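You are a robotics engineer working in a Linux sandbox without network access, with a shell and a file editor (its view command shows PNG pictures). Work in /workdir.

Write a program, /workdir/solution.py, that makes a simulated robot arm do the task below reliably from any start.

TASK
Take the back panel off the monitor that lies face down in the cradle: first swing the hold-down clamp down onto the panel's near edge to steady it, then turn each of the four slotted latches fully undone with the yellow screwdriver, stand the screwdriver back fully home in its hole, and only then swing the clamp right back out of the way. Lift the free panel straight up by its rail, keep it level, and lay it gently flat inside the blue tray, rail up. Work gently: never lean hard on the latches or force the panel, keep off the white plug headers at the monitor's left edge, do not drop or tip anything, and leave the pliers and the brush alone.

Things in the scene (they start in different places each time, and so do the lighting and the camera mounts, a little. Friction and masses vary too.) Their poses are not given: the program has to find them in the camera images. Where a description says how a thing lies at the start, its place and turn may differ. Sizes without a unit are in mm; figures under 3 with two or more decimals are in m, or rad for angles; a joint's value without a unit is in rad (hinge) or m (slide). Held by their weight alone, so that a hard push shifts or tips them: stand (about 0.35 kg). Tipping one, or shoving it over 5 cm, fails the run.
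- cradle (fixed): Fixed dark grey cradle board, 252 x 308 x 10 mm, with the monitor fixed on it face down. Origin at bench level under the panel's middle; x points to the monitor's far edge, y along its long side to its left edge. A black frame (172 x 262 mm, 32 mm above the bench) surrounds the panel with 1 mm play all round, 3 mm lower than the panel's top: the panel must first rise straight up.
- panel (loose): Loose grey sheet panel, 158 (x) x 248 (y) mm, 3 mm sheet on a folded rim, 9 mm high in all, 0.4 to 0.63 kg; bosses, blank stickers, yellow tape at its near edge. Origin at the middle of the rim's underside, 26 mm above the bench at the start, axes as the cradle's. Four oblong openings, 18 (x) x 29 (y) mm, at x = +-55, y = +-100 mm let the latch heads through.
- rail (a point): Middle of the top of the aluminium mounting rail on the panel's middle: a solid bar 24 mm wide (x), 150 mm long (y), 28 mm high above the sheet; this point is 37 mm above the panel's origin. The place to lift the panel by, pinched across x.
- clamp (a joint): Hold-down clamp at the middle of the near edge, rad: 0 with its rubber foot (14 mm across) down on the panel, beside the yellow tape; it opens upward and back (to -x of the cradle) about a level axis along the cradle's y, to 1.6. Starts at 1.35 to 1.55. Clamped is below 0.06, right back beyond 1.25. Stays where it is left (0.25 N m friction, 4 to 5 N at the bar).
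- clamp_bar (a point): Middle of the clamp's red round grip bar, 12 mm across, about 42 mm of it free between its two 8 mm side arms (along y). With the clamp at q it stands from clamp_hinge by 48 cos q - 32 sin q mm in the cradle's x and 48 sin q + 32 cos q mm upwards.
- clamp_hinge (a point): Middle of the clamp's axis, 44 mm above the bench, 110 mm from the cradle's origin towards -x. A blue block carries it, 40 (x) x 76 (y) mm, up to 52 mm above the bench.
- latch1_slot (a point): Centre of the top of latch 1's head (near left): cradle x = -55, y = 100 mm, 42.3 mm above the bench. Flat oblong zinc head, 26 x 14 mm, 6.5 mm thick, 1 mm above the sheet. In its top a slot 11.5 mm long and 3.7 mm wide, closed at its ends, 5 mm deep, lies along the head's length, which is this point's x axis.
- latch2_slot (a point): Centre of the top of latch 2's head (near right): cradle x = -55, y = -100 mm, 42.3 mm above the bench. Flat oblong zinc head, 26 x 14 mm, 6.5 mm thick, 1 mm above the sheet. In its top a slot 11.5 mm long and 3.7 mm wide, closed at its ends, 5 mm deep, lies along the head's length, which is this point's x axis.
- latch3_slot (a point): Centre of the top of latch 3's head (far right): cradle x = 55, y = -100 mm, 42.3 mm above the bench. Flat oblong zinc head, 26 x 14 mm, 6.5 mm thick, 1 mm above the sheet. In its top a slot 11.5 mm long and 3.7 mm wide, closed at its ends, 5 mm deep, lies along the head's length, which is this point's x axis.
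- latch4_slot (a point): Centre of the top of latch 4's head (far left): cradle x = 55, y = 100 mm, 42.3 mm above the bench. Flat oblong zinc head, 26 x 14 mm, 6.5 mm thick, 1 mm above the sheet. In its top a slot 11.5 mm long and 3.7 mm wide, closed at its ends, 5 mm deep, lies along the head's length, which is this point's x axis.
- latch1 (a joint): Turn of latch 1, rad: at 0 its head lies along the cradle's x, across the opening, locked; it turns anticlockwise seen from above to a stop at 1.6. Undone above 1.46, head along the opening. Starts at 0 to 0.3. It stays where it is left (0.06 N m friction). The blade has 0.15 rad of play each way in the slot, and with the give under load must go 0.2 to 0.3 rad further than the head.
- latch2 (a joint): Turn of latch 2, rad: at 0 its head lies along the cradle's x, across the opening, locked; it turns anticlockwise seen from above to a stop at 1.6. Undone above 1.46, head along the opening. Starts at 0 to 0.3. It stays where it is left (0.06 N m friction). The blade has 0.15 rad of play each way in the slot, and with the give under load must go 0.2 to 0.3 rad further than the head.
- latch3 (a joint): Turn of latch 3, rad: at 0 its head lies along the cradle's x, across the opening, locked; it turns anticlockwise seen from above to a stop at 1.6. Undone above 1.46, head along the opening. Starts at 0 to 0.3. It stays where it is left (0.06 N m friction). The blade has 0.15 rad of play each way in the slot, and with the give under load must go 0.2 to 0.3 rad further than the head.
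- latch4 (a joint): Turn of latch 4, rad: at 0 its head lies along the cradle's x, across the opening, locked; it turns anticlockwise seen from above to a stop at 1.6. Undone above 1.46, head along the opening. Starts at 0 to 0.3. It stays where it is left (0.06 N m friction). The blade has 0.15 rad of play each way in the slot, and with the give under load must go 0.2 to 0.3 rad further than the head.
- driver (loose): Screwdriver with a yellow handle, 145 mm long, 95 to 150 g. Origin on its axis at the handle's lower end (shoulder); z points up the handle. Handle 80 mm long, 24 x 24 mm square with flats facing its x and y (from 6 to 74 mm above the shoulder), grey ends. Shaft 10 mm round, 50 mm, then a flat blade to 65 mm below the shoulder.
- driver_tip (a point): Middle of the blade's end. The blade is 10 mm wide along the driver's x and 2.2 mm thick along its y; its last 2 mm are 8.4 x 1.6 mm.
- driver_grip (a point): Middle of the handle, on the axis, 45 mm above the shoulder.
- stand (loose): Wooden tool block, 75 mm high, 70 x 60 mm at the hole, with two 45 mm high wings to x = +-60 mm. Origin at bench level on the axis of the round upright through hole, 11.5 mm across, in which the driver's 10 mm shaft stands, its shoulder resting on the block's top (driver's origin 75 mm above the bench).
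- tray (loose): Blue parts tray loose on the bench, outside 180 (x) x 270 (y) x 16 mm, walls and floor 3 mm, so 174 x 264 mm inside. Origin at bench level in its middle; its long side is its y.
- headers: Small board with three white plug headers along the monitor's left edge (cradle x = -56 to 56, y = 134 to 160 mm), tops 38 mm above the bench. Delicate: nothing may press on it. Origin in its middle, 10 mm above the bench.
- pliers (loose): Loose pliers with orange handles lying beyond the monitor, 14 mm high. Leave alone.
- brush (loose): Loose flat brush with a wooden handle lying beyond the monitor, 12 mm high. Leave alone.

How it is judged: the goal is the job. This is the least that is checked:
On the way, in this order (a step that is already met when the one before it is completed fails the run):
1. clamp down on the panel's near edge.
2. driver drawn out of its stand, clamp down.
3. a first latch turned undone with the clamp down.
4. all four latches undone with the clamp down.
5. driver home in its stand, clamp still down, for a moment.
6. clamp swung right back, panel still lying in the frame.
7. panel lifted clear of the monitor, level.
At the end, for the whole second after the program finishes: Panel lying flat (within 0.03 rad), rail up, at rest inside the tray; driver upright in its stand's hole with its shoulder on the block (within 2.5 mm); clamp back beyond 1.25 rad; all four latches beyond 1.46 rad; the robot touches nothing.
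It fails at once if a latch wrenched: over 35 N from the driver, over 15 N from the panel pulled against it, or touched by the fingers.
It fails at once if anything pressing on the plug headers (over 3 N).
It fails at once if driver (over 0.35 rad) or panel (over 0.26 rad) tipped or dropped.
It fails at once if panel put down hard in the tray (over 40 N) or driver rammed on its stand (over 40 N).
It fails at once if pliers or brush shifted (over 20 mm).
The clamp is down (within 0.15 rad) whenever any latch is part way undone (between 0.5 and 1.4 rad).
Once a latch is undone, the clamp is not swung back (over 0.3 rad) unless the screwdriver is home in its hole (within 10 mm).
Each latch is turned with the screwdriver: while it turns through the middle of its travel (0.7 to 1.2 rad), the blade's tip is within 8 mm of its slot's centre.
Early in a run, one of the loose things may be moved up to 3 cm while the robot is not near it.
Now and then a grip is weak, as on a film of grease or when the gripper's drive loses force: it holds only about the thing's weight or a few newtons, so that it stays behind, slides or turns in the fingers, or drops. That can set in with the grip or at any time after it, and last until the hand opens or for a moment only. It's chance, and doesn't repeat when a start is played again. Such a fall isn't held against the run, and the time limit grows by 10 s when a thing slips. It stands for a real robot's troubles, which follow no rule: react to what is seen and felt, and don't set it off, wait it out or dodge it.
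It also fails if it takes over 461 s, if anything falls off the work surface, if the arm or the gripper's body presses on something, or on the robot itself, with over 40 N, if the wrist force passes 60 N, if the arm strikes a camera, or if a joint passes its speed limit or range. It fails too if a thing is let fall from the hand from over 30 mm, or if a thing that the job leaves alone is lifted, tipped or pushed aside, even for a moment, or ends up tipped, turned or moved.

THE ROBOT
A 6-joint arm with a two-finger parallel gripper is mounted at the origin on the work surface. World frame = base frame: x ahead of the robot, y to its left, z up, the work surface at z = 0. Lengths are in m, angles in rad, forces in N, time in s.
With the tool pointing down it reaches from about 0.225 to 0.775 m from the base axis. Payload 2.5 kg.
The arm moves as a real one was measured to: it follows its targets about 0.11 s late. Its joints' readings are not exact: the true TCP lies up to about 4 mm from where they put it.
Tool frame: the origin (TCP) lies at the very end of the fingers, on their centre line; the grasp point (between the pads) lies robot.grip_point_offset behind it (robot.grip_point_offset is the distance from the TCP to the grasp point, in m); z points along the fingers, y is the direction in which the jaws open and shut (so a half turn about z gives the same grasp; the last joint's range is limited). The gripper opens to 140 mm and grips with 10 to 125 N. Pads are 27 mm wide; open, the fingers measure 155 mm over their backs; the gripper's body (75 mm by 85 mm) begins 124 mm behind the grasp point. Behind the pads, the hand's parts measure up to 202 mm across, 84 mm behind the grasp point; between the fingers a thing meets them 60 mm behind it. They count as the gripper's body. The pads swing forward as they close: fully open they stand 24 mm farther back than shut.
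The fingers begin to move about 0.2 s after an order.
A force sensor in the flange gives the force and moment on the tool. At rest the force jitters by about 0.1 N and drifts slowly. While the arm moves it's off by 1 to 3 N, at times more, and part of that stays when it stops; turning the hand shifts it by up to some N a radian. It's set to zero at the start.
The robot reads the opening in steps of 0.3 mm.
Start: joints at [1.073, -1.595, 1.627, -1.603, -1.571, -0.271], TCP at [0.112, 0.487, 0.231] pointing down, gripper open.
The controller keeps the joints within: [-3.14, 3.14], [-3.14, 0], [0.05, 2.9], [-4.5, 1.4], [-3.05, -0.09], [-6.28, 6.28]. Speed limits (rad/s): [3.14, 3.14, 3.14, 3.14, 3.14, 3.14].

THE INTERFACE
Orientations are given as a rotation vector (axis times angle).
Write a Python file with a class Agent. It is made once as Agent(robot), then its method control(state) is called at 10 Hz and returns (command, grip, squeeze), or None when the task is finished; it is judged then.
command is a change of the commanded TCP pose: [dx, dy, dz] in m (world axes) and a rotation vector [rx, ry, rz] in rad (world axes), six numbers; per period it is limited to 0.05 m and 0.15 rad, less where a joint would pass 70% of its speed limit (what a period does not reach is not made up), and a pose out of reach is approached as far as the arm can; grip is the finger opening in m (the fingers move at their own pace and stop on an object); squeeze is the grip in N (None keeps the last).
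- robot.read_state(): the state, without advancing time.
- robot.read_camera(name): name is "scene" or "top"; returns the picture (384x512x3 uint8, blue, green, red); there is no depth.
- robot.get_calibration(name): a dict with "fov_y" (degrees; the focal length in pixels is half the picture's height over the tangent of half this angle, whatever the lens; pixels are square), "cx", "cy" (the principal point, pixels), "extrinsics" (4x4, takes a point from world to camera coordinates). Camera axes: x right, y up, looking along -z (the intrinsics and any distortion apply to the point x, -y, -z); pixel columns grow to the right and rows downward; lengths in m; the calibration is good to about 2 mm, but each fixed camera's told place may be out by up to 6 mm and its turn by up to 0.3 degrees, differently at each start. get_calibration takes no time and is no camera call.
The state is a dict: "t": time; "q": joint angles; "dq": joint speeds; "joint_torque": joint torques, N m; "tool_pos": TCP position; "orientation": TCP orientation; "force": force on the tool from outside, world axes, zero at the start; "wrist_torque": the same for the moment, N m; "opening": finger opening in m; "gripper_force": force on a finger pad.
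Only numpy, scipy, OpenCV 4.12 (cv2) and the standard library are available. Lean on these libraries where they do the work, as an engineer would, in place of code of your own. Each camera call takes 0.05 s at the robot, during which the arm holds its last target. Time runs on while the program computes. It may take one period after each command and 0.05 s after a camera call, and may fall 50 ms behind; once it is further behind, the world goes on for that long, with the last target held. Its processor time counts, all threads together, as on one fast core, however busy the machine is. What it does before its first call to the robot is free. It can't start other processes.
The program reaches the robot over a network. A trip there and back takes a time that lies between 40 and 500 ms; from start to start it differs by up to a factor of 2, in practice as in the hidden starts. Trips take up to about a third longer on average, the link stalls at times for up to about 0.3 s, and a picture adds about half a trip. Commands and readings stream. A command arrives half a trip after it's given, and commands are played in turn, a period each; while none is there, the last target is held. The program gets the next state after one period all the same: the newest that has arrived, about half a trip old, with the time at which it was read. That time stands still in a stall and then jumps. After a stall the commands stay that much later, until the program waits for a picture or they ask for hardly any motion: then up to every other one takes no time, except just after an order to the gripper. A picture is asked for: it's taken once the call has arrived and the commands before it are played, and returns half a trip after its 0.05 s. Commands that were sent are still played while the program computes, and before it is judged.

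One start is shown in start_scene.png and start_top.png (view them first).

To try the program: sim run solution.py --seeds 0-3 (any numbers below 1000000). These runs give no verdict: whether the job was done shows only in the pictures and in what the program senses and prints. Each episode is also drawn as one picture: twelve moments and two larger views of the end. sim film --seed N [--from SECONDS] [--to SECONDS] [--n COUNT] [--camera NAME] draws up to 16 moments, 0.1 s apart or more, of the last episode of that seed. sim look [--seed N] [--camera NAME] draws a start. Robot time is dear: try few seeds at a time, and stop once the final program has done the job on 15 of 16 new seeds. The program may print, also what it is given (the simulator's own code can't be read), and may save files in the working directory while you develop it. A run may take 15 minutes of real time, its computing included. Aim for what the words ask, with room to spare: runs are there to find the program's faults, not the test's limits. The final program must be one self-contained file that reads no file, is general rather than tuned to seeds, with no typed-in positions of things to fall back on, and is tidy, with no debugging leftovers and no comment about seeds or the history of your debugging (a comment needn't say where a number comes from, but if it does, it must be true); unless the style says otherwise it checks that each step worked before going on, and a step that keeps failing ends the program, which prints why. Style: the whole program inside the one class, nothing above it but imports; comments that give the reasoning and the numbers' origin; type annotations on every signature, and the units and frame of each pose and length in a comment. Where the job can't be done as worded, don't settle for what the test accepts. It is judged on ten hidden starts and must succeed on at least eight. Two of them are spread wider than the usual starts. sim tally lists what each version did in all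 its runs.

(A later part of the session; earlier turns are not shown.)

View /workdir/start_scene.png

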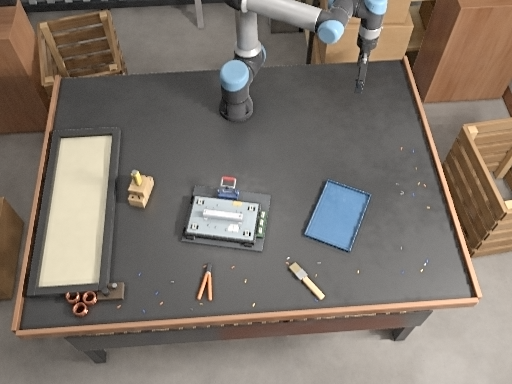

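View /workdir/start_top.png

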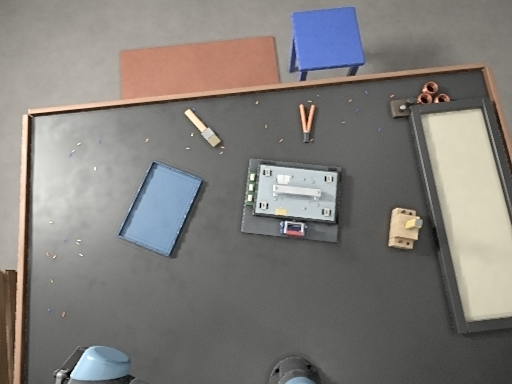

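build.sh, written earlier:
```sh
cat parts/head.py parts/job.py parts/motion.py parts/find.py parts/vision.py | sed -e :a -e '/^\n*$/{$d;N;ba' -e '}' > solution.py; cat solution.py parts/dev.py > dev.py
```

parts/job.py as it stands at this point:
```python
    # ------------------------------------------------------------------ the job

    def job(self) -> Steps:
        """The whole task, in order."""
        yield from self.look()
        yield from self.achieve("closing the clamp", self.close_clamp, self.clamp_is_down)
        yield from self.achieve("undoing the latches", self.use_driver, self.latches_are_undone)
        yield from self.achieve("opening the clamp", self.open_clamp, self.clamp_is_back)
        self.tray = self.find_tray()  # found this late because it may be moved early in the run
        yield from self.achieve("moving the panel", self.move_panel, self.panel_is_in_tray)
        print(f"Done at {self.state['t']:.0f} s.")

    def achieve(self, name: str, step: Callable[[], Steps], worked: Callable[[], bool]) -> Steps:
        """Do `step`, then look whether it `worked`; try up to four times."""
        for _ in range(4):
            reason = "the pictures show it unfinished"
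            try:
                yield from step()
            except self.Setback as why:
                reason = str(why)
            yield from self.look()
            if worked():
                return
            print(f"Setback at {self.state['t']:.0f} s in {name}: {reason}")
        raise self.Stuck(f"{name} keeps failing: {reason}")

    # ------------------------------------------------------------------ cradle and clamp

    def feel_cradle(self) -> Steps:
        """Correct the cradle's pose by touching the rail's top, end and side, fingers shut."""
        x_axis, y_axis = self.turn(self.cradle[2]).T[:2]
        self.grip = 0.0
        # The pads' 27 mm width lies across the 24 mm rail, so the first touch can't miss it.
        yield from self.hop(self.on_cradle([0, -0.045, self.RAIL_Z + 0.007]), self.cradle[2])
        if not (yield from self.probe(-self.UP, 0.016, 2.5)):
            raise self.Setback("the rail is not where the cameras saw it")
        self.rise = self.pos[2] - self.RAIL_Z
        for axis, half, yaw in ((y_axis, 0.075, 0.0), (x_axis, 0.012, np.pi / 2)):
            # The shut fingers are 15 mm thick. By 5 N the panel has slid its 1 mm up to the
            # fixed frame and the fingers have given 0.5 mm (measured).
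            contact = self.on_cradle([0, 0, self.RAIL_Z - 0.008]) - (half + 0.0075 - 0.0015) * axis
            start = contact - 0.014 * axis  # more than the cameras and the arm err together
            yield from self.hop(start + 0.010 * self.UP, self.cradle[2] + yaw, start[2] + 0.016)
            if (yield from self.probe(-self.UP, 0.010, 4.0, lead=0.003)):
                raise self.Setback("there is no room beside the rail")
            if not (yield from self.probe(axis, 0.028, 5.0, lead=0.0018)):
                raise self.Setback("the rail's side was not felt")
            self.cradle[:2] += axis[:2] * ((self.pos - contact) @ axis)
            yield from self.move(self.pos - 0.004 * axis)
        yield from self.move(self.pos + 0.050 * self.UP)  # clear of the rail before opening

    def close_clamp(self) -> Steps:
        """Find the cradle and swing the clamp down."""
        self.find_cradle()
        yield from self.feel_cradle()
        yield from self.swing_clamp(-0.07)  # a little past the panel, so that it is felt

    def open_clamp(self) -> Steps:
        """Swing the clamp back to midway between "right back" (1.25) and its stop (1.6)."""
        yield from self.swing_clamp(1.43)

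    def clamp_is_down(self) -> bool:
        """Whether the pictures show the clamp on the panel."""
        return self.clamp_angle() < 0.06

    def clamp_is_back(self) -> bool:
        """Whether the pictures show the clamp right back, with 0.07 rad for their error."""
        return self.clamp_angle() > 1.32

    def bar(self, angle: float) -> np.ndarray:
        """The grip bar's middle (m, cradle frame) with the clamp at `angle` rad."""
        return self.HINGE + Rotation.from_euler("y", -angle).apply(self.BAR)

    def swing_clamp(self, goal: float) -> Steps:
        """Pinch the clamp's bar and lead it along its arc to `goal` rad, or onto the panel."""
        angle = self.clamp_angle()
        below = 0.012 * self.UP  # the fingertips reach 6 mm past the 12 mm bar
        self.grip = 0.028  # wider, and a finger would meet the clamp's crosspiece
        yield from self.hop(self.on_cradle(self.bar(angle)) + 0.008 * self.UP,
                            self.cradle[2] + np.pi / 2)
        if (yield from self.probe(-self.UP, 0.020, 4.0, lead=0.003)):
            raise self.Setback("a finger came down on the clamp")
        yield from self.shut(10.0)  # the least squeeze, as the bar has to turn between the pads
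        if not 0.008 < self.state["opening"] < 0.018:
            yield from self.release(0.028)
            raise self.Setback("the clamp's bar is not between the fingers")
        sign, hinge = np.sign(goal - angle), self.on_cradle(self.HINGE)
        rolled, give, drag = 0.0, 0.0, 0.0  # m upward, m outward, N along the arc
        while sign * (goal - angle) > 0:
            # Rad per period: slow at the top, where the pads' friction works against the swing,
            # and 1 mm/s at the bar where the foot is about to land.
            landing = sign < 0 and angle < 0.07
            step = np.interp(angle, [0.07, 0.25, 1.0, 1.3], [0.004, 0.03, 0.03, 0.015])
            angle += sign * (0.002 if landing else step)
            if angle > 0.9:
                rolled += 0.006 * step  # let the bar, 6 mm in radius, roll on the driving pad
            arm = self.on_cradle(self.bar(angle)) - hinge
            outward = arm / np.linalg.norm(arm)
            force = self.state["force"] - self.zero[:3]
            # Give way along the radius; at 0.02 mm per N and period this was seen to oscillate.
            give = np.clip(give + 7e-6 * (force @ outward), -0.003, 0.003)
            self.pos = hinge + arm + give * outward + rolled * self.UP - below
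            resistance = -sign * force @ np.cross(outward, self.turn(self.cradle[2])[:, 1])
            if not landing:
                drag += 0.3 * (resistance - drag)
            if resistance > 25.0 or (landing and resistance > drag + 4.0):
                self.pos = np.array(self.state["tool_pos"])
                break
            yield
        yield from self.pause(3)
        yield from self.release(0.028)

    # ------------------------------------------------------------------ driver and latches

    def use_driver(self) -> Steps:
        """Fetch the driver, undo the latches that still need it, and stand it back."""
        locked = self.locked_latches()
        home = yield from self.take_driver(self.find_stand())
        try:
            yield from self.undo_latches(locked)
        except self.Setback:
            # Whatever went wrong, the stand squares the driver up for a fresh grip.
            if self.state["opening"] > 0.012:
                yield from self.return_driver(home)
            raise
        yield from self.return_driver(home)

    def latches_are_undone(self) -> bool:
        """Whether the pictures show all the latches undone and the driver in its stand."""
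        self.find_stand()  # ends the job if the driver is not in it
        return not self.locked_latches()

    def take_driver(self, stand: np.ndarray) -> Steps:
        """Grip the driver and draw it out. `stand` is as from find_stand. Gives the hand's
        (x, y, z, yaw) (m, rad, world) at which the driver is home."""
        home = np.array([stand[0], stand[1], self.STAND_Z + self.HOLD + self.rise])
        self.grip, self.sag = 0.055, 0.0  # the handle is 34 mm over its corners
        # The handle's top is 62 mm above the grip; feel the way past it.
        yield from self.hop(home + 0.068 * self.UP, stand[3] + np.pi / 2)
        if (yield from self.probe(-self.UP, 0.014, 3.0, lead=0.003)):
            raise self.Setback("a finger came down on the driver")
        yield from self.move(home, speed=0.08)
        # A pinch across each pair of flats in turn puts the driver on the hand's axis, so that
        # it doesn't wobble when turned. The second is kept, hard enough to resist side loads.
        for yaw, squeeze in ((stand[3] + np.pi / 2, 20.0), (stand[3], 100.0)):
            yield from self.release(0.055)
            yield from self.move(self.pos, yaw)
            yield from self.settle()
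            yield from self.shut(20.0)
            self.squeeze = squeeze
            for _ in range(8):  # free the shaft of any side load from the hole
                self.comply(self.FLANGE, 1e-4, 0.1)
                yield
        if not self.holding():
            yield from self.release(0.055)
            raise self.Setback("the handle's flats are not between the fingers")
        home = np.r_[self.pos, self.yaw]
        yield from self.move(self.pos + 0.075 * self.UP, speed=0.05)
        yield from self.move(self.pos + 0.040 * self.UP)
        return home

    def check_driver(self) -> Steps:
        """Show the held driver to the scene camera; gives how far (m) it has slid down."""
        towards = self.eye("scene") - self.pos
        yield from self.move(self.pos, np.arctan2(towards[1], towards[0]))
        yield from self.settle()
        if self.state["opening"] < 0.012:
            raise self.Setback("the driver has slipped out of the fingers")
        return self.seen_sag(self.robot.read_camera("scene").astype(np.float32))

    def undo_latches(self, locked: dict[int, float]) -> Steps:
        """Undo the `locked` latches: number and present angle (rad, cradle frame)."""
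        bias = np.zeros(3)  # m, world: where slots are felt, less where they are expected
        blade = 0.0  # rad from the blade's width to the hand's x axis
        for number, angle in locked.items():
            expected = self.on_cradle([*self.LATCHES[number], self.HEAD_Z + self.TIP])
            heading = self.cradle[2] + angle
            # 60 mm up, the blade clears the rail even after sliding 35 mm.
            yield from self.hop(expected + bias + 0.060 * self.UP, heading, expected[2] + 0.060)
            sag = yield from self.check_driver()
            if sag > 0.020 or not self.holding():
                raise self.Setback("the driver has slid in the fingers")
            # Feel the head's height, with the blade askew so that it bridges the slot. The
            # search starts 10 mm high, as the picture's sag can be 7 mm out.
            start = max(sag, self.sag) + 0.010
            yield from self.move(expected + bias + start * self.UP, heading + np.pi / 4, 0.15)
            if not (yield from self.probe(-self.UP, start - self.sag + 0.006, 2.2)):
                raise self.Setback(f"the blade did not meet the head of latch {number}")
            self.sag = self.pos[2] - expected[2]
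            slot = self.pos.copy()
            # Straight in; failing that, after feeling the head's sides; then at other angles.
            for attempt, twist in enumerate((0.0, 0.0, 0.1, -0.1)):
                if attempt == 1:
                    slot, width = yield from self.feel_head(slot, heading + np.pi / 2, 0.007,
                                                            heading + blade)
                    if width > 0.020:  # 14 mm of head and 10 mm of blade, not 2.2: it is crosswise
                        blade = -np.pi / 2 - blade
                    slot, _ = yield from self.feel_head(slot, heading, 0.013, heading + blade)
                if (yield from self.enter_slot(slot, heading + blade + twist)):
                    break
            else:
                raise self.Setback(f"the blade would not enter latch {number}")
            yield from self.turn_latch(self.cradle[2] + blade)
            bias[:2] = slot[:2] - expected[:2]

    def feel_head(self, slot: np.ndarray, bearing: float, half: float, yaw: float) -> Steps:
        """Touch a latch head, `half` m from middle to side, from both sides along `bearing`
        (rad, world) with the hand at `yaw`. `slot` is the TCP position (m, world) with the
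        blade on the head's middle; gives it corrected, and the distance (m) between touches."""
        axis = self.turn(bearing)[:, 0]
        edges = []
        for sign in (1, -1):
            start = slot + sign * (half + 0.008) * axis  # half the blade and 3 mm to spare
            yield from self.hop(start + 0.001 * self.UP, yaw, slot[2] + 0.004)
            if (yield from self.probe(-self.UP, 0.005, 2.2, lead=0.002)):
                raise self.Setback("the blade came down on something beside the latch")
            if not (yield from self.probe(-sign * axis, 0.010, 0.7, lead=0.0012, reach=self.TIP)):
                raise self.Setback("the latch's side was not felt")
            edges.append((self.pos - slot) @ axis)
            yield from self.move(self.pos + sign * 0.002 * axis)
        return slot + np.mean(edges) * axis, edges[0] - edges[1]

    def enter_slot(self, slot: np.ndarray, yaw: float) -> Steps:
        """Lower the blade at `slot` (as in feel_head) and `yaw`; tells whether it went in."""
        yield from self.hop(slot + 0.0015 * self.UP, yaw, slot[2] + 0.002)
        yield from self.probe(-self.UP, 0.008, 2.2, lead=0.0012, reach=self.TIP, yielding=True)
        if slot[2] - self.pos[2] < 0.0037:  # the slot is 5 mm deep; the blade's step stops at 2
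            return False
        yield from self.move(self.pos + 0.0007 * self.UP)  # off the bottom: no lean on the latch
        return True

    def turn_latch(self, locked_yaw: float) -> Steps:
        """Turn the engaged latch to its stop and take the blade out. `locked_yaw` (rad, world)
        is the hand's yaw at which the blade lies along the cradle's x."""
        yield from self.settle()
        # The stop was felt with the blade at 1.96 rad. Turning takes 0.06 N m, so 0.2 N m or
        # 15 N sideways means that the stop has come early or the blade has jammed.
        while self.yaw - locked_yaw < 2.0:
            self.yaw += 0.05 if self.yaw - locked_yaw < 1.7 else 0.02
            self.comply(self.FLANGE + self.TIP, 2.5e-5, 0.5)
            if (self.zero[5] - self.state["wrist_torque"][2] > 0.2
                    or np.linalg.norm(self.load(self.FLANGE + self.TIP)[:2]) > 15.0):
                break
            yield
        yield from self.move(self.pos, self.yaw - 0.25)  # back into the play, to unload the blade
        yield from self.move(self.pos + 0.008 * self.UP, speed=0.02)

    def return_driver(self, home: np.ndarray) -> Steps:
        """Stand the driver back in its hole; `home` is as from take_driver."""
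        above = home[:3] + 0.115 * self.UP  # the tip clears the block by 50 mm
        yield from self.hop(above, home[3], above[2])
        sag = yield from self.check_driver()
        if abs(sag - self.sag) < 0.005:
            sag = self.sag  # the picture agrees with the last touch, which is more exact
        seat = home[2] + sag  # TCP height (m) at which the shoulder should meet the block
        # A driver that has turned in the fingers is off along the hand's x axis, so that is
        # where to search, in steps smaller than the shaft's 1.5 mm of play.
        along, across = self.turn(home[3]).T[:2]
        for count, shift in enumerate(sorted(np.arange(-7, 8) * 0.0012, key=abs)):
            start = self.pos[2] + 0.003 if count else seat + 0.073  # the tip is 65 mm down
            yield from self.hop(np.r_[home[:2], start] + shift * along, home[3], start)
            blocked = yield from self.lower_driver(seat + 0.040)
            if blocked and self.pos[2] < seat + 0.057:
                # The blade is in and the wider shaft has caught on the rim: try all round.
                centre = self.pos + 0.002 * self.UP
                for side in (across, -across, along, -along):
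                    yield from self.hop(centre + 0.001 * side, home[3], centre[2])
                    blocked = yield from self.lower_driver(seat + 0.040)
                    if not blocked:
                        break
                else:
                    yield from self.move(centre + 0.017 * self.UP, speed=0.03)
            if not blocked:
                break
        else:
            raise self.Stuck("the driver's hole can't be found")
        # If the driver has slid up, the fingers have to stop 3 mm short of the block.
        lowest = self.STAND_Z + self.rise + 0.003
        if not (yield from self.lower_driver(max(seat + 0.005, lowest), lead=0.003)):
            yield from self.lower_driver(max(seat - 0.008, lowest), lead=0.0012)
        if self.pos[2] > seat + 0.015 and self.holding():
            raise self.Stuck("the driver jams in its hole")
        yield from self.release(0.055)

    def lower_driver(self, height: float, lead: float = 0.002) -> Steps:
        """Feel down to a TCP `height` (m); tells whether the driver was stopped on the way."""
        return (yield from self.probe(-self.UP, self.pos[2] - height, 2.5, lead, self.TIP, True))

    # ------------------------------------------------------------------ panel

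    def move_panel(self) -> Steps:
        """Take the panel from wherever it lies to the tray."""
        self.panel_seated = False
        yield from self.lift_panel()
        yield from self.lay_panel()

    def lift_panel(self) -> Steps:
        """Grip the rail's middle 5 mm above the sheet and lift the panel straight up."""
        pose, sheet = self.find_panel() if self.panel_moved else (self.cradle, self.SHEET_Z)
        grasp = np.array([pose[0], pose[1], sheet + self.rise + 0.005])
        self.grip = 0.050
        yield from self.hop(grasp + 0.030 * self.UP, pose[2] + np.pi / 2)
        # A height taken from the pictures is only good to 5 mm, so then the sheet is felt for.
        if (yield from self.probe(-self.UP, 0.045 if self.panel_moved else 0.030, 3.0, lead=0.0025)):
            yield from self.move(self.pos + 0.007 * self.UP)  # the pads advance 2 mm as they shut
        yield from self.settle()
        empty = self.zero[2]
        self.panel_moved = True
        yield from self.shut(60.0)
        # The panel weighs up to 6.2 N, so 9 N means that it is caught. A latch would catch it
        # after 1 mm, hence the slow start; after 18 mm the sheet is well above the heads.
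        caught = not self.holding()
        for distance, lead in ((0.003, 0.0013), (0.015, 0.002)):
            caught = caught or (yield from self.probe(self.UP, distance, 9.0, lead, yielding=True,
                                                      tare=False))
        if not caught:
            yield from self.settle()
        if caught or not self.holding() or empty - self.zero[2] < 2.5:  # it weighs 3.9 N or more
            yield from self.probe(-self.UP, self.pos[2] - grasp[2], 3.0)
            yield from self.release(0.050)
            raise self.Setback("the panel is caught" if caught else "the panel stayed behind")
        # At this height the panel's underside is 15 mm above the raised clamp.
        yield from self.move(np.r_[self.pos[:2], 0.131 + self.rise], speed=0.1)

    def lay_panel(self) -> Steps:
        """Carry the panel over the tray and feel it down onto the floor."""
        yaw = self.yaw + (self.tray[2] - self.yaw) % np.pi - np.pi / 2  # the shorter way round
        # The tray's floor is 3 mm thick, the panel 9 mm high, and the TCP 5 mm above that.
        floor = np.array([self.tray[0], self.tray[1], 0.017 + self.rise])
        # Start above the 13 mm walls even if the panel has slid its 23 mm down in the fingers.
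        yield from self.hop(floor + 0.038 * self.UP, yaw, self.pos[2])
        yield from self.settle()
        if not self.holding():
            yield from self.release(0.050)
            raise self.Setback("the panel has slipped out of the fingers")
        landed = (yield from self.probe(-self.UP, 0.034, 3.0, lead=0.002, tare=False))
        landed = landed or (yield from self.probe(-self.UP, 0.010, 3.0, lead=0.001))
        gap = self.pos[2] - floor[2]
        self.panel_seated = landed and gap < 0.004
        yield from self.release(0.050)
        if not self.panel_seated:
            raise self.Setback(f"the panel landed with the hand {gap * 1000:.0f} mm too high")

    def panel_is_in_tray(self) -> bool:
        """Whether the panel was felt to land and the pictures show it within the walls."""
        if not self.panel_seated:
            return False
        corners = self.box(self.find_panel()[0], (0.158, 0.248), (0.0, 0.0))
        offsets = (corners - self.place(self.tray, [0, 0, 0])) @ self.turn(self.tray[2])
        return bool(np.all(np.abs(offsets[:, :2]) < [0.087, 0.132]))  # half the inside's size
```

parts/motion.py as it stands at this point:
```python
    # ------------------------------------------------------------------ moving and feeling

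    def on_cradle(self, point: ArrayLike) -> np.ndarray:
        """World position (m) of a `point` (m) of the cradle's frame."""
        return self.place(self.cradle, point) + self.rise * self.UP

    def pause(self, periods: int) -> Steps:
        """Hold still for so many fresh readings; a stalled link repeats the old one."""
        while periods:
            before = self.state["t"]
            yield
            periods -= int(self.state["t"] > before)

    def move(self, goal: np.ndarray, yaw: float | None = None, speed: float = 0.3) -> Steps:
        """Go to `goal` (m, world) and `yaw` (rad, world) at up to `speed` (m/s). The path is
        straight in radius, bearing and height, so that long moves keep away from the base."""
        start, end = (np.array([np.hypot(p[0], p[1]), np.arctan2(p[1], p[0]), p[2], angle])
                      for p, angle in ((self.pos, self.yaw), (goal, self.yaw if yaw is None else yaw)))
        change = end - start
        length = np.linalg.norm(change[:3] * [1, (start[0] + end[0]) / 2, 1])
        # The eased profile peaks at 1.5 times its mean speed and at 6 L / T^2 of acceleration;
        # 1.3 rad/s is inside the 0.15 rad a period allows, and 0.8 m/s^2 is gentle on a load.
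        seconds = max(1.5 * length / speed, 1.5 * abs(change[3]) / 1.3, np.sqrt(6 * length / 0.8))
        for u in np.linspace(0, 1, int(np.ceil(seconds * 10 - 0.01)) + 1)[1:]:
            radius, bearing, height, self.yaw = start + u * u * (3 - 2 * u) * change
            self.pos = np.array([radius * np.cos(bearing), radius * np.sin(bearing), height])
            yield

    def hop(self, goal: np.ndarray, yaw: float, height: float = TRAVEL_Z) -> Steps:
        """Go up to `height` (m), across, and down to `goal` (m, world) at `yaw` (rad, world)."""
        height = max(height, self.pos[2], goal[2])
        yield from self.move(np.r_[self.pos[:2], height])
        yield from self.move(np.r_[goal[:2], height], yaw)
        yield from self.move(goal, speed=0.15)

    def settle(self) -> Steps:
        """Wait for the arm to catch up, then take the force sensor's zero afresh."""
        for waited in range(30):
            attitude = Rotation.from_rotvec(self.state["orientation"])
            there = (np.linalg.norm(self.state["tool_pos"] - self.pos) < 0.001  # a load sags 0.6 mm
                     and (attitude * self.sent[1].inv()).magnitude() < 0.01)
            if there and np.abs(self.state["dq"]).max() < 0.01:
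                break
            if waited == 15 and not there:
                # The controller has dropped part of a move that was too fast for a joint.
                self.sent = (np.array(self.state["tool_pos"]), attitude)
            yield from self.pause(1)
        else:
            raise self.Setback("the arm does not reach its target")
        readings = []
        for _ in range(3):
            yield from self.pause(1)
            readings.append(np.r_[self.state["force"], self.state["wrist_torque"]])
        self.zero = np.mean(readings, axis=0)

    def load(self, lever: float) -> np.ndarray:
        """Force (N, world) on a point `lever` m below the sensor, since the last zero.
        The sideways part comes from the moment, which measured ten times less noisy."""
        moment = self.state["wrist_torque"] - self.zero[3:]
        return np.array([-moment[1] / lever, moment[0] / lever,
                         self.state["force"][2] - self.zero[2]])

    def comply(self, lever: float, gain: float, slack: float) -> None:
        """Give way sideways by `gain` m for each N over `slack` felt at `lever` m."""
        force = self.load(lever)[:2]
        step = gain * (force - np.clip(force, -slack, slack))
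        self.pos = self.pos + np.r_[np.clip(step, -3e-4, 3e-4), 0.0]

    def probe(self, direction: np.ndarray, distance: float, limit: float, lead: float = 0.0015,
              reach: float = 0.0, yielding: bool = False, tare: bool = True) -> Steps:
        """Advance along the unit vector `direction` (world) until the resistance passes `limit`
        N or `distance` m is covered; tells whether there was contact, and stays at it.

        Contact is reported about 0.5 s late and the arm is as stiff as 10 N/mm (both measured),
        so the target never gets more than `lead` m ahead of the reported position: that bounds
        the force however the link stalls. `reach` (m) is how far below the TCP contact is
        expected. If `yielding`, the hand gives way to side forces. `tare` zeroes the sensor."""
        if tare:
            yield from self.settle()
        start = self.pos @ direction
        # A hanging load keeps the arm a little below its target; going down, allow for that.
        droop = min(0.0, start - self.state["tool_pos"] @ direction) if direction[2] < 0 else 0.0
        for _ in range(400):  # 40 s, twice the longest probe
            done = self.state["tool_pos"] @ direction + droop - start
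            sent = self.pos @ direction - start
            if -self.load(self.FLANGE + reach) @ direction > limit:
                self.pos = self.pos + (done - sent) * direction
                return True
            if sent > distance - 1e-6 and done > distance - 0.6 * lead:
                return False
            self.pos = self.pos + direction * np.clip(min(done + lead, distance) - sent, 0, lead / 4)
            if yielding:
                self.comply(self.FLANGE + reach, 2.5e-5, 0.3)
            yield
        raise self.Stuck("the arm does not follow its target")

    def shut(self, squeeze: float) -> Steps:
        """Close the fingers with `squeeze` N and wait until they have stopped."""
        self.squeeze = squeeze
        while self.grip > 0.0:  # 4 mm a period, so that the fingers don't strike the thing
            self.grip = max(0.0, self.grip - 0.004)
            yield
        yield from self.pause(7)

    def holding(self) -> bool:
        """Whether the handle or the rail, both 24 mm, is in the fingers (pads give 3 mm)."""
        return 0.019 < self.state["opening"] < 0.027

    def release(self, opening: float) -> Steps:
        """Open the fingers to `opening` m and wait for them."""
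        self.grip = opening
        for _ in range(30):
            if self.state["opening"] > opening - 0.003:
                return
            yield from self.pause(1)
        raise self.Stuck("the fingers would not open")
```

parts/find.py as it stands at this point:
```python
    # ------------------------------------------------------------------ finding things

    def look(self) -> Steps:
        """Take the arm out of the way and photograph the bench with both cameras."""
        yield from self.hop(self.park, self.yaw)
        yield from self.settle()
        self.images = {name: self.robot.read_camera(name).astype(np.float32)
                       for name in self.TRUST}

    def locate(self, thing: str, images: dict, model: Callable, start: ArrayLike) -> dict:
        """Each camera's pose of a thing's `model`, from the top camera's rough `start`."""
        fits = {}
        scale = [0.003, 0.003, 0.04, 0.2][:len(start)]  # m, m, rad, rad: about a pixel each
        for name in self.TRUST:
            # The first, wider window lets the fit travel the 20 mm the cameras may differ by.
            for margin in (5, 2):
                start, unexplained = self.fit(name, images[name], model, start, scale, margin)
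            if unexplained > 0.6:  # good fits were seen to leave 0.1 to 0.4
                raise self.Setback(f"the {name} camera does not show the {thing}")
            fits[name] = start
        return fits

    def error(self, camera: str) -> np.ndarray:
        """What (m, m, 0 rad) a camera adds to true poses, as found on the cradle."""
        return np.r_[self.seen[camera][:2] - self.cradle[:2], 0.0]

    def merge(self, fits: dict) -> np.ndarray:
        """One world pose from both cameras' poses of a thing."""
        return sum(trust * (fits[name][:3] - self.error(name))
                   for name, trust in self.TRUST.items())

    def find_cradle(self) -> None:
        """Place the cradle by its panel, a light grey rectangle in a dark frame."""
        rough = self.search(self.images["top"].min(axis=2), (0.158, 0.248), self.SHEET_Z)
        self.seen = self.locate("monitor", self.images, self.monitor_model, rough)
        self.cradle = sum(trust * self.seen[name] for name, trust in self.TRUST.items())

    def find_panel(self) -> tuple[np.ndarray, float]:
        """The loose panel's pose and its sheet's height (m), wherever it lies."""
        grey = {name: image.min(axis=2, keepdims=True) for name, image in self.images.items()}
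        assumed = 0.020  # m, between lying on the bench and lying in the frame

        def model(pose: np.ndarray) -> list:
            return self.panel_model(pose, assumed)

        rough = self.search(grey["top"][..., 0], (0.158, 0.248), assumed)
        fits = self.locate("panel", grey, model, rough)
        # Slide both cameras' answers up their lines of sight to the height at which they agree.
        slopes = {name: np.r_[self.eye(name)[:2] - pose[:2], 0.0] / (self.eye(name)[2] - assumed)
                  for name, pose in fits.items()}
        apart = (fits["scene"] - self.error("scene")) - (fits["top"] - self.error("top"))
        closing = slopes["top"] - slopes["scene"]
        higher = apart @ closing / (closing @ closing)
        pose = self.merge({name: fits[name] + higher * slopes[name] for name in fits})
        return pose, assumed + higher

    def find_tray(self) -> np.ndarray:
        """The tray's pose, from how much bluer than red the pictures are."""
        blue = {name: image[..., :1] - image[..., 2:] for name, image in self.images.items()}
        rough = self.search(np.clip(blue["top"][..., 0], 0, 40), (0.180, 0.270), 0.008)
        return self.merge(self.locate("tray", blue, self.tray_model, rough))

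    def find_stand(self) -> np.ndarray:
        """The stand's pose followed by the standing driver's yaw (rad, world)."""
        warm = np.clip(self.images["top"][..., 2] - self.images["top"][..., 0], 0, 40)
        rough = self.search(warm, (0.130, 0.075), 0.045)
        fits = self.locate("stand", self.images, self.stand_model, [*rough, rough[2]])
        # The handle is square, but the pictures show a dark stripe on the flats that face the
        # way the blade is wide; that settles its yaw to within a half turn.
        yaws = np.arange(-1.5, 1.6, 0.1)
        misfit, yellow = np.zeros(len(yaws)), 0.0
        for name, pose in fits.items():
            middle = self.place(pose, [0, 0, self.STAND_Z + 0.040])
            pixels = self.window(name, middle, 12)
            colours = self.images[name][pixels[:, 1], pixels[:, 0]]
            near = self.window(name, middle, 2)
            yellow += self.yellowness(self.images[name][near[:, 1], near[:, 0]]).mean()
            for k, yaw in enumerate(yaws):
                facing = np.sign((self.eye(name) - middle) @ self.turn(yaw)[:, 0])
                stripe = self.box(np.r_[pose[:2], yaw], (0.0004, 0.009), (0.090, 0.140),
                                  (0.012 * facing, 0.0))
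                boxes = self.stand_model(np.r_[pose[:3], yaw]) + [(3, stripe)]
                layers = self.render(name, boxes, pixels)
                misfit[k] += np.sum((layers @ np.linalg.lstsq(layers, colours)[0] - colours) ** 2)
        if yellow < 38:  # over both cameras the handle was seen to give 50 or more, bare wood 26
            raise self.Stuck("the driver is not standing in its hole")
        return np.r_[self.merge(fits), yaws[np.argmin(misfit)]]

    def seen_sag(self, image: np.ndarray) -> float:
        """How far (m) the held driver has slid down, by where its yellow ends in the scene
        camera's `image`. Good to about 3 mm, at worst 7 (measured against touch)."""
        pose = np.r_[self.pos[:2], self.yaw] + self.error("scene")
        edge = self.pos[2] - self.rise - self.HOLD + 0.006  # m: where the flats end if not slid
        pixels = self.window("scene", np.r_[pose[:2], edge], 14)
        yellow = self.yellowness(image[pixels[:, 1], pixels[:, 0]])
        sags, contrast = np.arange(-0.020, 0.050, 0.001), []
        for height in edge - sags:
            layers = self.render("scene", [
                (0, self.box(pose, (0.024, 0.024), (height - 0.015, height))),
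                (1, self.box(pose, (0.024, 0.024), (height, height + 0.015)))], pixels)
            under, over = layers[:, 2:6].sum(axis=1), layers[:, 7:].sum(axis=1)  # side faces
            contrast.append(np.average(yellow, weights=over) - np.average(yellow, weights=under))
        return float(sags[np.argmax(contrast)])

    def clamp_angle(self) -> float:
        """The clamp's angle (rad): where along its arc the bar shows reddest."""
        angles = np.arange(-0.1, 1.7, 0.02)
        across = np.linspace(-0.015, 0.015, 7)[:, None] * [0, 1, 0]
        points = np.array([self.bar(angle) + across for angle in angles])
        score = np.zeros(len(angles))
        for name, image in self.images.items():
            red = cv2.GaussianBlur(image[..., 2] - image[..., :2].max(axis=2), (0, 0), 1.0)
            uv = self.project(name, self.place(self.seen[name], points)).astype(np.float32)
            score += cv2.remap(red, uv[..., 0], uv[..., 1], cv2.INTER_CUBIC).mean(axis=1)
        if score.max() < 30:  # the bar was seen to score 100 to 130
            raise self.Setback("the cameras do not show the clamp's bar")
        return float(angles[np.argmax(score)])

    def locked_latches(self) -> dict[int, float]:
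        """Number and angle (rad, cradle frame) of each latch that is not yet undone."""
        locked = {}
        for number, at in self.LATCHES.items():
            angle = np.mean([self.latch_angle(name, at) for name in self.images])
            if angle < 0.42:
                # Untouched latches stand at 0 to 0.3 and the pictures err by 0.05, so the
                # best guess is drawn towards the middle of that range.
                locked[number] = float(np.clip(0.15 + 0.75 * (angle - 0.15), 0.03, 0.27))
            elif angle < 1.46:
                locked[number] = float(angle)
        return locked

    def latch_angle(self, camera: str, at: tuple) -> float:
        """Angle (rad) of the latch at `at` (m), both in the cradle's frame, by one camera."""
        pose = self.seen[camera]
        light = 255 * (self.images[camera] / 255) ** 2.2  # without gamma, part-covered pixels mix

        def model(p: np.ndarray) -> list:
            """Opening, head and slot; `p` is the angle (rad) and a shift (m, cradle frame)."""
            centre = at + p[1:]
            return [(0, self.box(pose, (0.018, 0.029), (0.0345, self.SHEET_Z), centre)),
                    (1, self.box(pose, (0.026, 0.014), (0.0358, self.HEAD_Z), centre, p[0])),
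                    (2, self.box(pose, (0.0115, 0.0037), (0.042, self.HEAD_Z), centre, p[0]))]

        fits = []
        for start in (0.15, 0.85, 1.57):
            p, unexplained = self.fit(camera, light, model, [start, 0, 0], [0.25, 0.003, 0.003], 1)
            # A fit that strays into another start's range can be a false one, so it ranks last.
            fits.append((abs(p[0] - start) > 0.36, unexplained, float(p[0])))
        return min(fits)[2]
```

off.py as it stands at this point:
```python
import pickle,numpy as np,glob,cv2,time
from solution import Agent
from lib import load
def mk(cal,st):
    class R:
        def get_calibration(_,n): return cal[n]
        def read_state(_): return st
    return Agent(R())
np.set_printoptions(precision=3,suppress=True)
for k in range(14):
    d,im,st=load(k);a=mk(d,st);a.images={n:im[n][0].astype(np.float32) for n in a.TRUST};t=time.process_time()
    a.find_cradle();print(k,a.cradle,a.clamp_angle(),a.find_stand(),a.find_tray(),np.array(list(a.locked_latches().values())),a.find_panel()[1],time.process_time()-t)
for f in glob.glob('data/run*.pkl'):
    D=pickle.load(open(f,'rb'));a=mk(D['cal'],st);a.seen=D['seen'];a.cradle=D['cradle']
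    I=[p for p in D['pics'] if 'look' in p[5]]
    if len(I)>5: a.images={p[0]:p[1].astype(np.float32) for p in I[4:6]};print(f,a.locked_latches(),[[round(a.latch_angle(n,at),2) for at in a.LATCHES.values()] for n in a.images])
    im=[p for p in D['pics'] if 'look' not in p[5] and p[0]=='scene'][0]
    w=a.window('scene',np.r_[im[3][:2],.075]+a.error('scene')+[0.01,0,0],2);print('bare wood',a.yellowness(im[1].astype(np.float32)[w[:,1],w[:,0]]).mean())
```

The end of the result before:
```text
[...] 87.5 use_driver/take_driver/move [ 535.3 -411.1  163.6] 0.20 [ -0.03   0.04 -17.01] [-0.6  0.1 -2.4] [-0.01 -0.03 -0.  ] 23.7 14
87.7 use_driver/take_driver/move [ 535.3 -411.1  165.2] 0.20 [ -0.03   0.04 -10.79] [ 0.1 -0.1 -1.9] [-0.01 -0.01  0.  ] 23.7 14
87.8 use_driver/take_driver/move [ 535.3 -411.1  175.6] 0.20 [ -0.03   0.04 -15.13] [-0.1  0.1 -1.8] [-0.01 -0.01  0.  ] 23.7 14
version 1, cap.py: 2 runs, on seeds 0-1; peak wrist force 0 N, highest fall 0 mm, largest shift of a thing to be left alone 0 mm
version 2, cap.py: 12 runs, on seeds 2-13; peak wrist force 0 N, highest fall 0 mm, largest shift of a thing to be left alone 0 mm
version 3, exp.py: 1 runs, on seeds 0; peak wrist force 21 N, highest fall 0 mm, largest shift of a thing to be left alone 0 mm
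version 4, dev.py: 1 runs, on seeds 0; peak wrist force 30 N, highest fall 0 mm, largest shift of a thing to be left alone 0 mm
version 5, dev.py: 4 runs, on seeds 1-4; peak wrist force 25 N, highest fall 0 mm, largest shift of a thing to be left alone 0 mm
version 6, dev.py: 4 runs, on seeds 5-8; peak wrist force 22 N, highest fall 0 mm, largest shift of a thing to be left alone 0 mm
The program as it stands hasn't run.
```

```bash
cd /workdir; cat > gf.py <<'E'
import pickle,numpy as np,sys
for id in sys.argv[1:]:
  D=pickle.load(open(f'data/run{id}.pkl','rb'));o=[];last=0
  for w,p,y,s,z,g,sq in D['log']:
    f=s['gripper_force']
    if abs(f-last)>4 and s['opening']>.015: o.append('%.1f:%.0f/%.0f'%(s['t'],f,sq));last=f
  print(id,*o)
E
python3 gf.py 9440 1944 7079 1838 7883 3661 7912 8072 0569
```

```text
9440 77.5:19/20 78.8:14/20 78.8:9/20 79.3:22/20 79.7:0/20 83.8:19/20 84.2:14/20 88.5:99/100 205.9:0/100 258.5:24/60 258.6:60/60 283.5:0/60
1944 76.5:19/20 79.1:0/20 83.5:19/20 84.7:98/100 86.5:13/100 86.6:98/100
7079 80.5:20/20 82.7:0/20 86.9:18/20 88.1:97/100 206.7:0/100 260.2:23/60 260.3:60/60 287.5:0/60
1838 90.2:19/20 92.5:0/20 97.0:19/20 98.2:98/100 230.6:0/100 291.0:25/60 291.1:60/60 322.3:0/60
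7883 81.4:20/20 83.6:0/20 87.8:20/20 89.0:97/100 214.7:0/100 270.1:16/60 270.2:59/60 296.4:0/60
3661 83.4:19/20 85.9:0/20 90.4:19/20 91.5:97/100 229.1:0/100 274.5:16/60 274.6:58/60 299.1:0/60
7912 70.8:16/20 73.4:0/20 77.7:19/20 78.8:97/100 204.6:0/100 247.5:16/60 247.6:59/60 269.6:0/60
8072 66.4:19/20 69.0:0/20 73.2:19/20 74.4:98/100 196.2:0/100 238.8:25/60 238.9:60/60 259.6:0/60
0569 68.7:19/20 71.3:0/20 75.5:19/20 76.7:98/100 206.7:0/100 246.0:20/20 247.2:104/100
```

```bash
cd /workdir; python3 - <<'E'
j=open('parts/job.py').read()
def rep(a,b):
    global j
    assert j.count(a)==1,a
    j=j.replace(a,b)
rep("self.swing_clamp(-0.07)  # a little past the panel, so that it is felt","self.swing_clamp(-0.15)  # past the panel: the swing ends by touch")
a=j.index("        # A pinch across each pair");b=j.index("    def undo_latches")
j=j[:a]+'''        # A pinch across each pair of flats in turn puts the driver on the hand's axis, so that
        # it doesn't wobble when turned. The second is kept, hard enough to resist side loads.
        yield from self.pinch_handle(stand[3] + np.pi / 2, 20.0)
        for _ in range(3):
            yield from self.pinch_handle(stand[3], 100.0)
            if self.firm():
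                break
        else:
            yield from self.release(0.055)
            raise self.Setback("the fingers get no firm grip on the handle's flats")
        home = np.r_[self.pos, self.yaw]
        yield from self.move(self.pos + 0.075 * self.UP, speed=0.05)  # it stands 65 mm deep
        yield from self.move(self.pos + 0.040 * self.UP)
        return home

    def pinch_handle(self, yaw: float, squeeze: float) -> Steps:
        """Open, turn the hand to `yaw` (rad, world) and grip the handle with `squeeze` N."""
        yield from self.release(0.055)
        yield from self.move(self.pos, yaw)
        yield from self.settle()
        yield from self.shut(20.0)  # lightly, while the handle turns to suit the pads
        self.squeeze = squeeze
        for _ in range(10):  # free the shaft of any side load from the hole
            self.comply(self.FLANGE, 1e-4, 0.1)
            yield from self.pause(1)

    def show_driver(self) -> Steps:
        """Show the held driver to the scene camera; gives how far (m) it has slid down."""
        towards = self.eye("scene") - self.pos
        yield from self.move(self.pos, np.arctan2(towards[1], towards[0]))
        yield from self.settle()
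        if self.state["opening"] < 0.012:
            raise self.Setback("the driver has slipped out of the fingers")
        return self.seen_sag(self.robot.read_camera("scene").astype(np.float32))

    def check_driver(self) -> Steps:
        """As show_driver, but only a driver that is fit to work with passes."""
        sag = yield from self.show_driver()
        if not self.firm():
            raise self.Setback("the grip on the driver has gone weak")
        if sag > 0.020:  # beyond this, little of the pads is left on the handle
            raise self.Setback("the driver has slid in the fingers")
        return sag

'''+j[b:]
rep('''            if sag > 0.020 or not self.holding():
                raise self.Setback("the driver has slid in the fingers")
''','')
rep('''        try:
            yield from self.undo_latches(locked)''','''        try:
            yield from self.check_driver()
            yield from self.undo_latches(locked)''')
rep('''        sag = yield from self.check_driver()
        if abs(sag''','''        sag = yield from self.show_driver()
        if abs(sag''')
rep("self.lower_driver(max(seat - 0.008, lowest), lead=0.0012)","self.lower_driver(lowest, lead=0.0012)")
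rep('''        caught = not self.holding()
        for distance''','''        if not self.firm():
            yield from self.release(0.050)
            raise self.Setback("the fingers get no firm grip on the rail")
        # The panel weighs up to 6.2 N, so 9 N means that it is caught. A latch would catch it
        # after 1 mm, hence the slow start; after 18 mm the sheet is well above the heads.
        caught = False
        for distance''')
rep('''        yield from self.shut(60.0)
        # The panel weighs up to 6.2 N, so 9 N means that it is caught. A latch would catch it
        # after 1 mm, hence the slow start; after 18 mm the sheet is well above the heads.
''','''        yield from self.shut(60.0)
''')
rep("if caught or not self.holding() or","if caught or not self.firm() or")
rep('''"the panel stayed behind"''','''"the grip on the rail is weak"''')
rep('''        # Start above the 13 mm walls even if the panel has slid its 23 mm down in the fingers.
        yield from self.hop(floor + 0.038 * self.UP, yaw, self.pos[2])
        yield from self.settle()
''','''        yield from self.move(np.r_[floor[:2], self.pos[2]], yaw)
        yield from self.settle()
''')
rep('''        landed = (yield from self.probe(-self.UP, 0.034, 3.0, lead=0.002, tare=False))''','''        # Start above the 13 mm walls even if the panel has slid its 23 mm down in the fingers.
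        yield from self.move(floor + 0.038 * self.UP, speed=0.15)
        landed = yield from self.probe(-self.UP, 0.034, 3.0, lead=0.002)''')
rep('''f"the panel landed with the hand {gap * 1000:.0f} mm too high"''','''f"the panel was let go {gap * 1000:+.0f} mm from the height expected"''')
open('parts/job.py','w').write(j)
j=open('parts/motion.py').read()
rep('''    def release(''','''    def firm(self) -> bool:
        """Whether it is also held with most of the force ordered; the drive can lose force."""
        return self.holding() and self.state["gripper_force"] > 0.6 * self.squeeze

    def release(''')
open('parts/motion.py','w').write(j)
j=open('parts/find.py').read()
rep("np.r_[pose[:2], edge], 14)","np.r_[pose[:2], edge], 17)");rep("np.arange(-0.020, 0.050, 0.001)","np.arange(-0.020, 0.060, 0.001)")
open('parts/find.py','w').write(j)
E
sh build.sh; cat > off3.py <<'E'
exec(open('off.py').read().split('for k in range')[0])
st=load(0)[2]
for kk in (0,.06,.1,.14):
  Agent.yellowness=staticmethod(lambda c:np.clip(c.T[1]*(1-kk)-c.T[0]-.8*np.abs(c.T[2]-c.T[1]),0,None));print(kk)
  for id in '7079 1838 7883 9440 1944 7912'.split():
    D=pickle.load(open(f'data/run{id}.pkl','rb'));a=mk(D['cal'],st);a.seen=D['seen'];a.cradle=D['cradle'];a.rise=D['rise'];o=[]
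    for n,im,s,p,y,w in D['pics']:
        if 'look' not in w and n=='scene':
            r=[]
            for up in (0,.03):
              a.pos,a.yaw=p+[0,0,up],y;r.append(round((a.seen_sag(im.astype(np.float32))-up)*1000))
            o.append(r)
    im=D['pics'][1][1].astype(np.float32);w=a.window('scene',np.array([.5,-.62,.03]),3)
    print(id,o,'cream',a.yellowness(im[w[:,1],w[:,0]]).mean().round(1))
E
python3 off3.py
```

```text
0
7079 [[-1, -1], [0, 0], [-1, -1], [-3, -3], [1, 1]] cream 18.3
1838 [[-4, -4], [-1, -1], [-2, -2], [-6, -6], [-1, -1]] cream 15.0
7883 [[1, 1], [1, 1], [7, 7], [0, 0], [0, 0]] cream 16.8
9440 [[1, 1], [-1, -1], [4, 4], [3, 3], [1, 1]] cream 20.3
1944 [[4, 4], [5, 5], [4, 4], [7, 7], [5, 5], [4, 4]] cream 20.9
7912 [[7, 7], [-2, -2], [0, 0], [-2, -2], [-1, -1], [2, 2]] cream 16.1
0.06
7079 [[-8, -8], [-5, -5], [-8, -8], [-10, -10], [-4, -4]] cream 4.6
1838 [[-15, -15], [-10, -10], [-12, -12], [-19, -19], [-6, -6]] cream 3.7
7883 [[-14, -14], [-11, -11], [-8, -8], [-14, -47], [-8, -8]] cream 3.4
9440 [[-7, -7], [-7, -46], [-2, -2], [-9, -9], [-3, -3]] cream 7.0
1944 [[2, 2], [-3, -3], [-2, -2], [-4, -4], [-7, -7], [3, 3]] cream 7.2
7912 [[-9, -9], [-13, -13], [-13, -13], [-9, -9], [-10, -10], [-10, -10]] cream 2.5
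0.1
7079 [[-14, -14], [-11, -11], [-15, -15], [-16, -16], [-11, -11]] cream 0.0
1838 [[-20, -45], [-15, -15], [-15, -15], [-20, -46], [-11, -11]] cream 0.0
7883 [[-17, -47], [-14, -45], [-13, -13], [-20, -46], [-13, -13]] cream 0.0
9440 [[-13, -13], [-20, -46], [-8, -47], [-20, -22], [-9, -9]] cream 0.0
1944 [[-5, -5], [-11, -11], [-10, -10], [-11, -11], [-9, -9], [-5, -5]] cream 0.0
7912 [[-11, -11], [-15, -15], [-20, -45], [-16, -16], [-15, -15], [-11, -11]] cream 0.0
0.14
7079 [[-16, -46], [-12, -12], [-17, -17], [-19, -19], [-12, -12]] cream 0.0
1838 [[-20, -46], [-16, -16], [-20, -48], [-17, -17], [-13, -45]] cream 0.0
7883 [[-16, -47], [-14, -46], [-15, -15], [-16, -48], [-15, -15]] cream 0.0
9440 [[-14, -43], [-20, -46], [-10, -49], [-18, -43], [-13, -13]] cream 0.0
1944 [[-10, -10], [-13, -43], [-13, -38], [-11, -42], [-11, -11], [-10, -10]] cream 0.0
7912 [[-12, -12], [-14, -40], [-20, -29], [-17, -17], [-17, -43], [-10, -10]] cream 0.0
```

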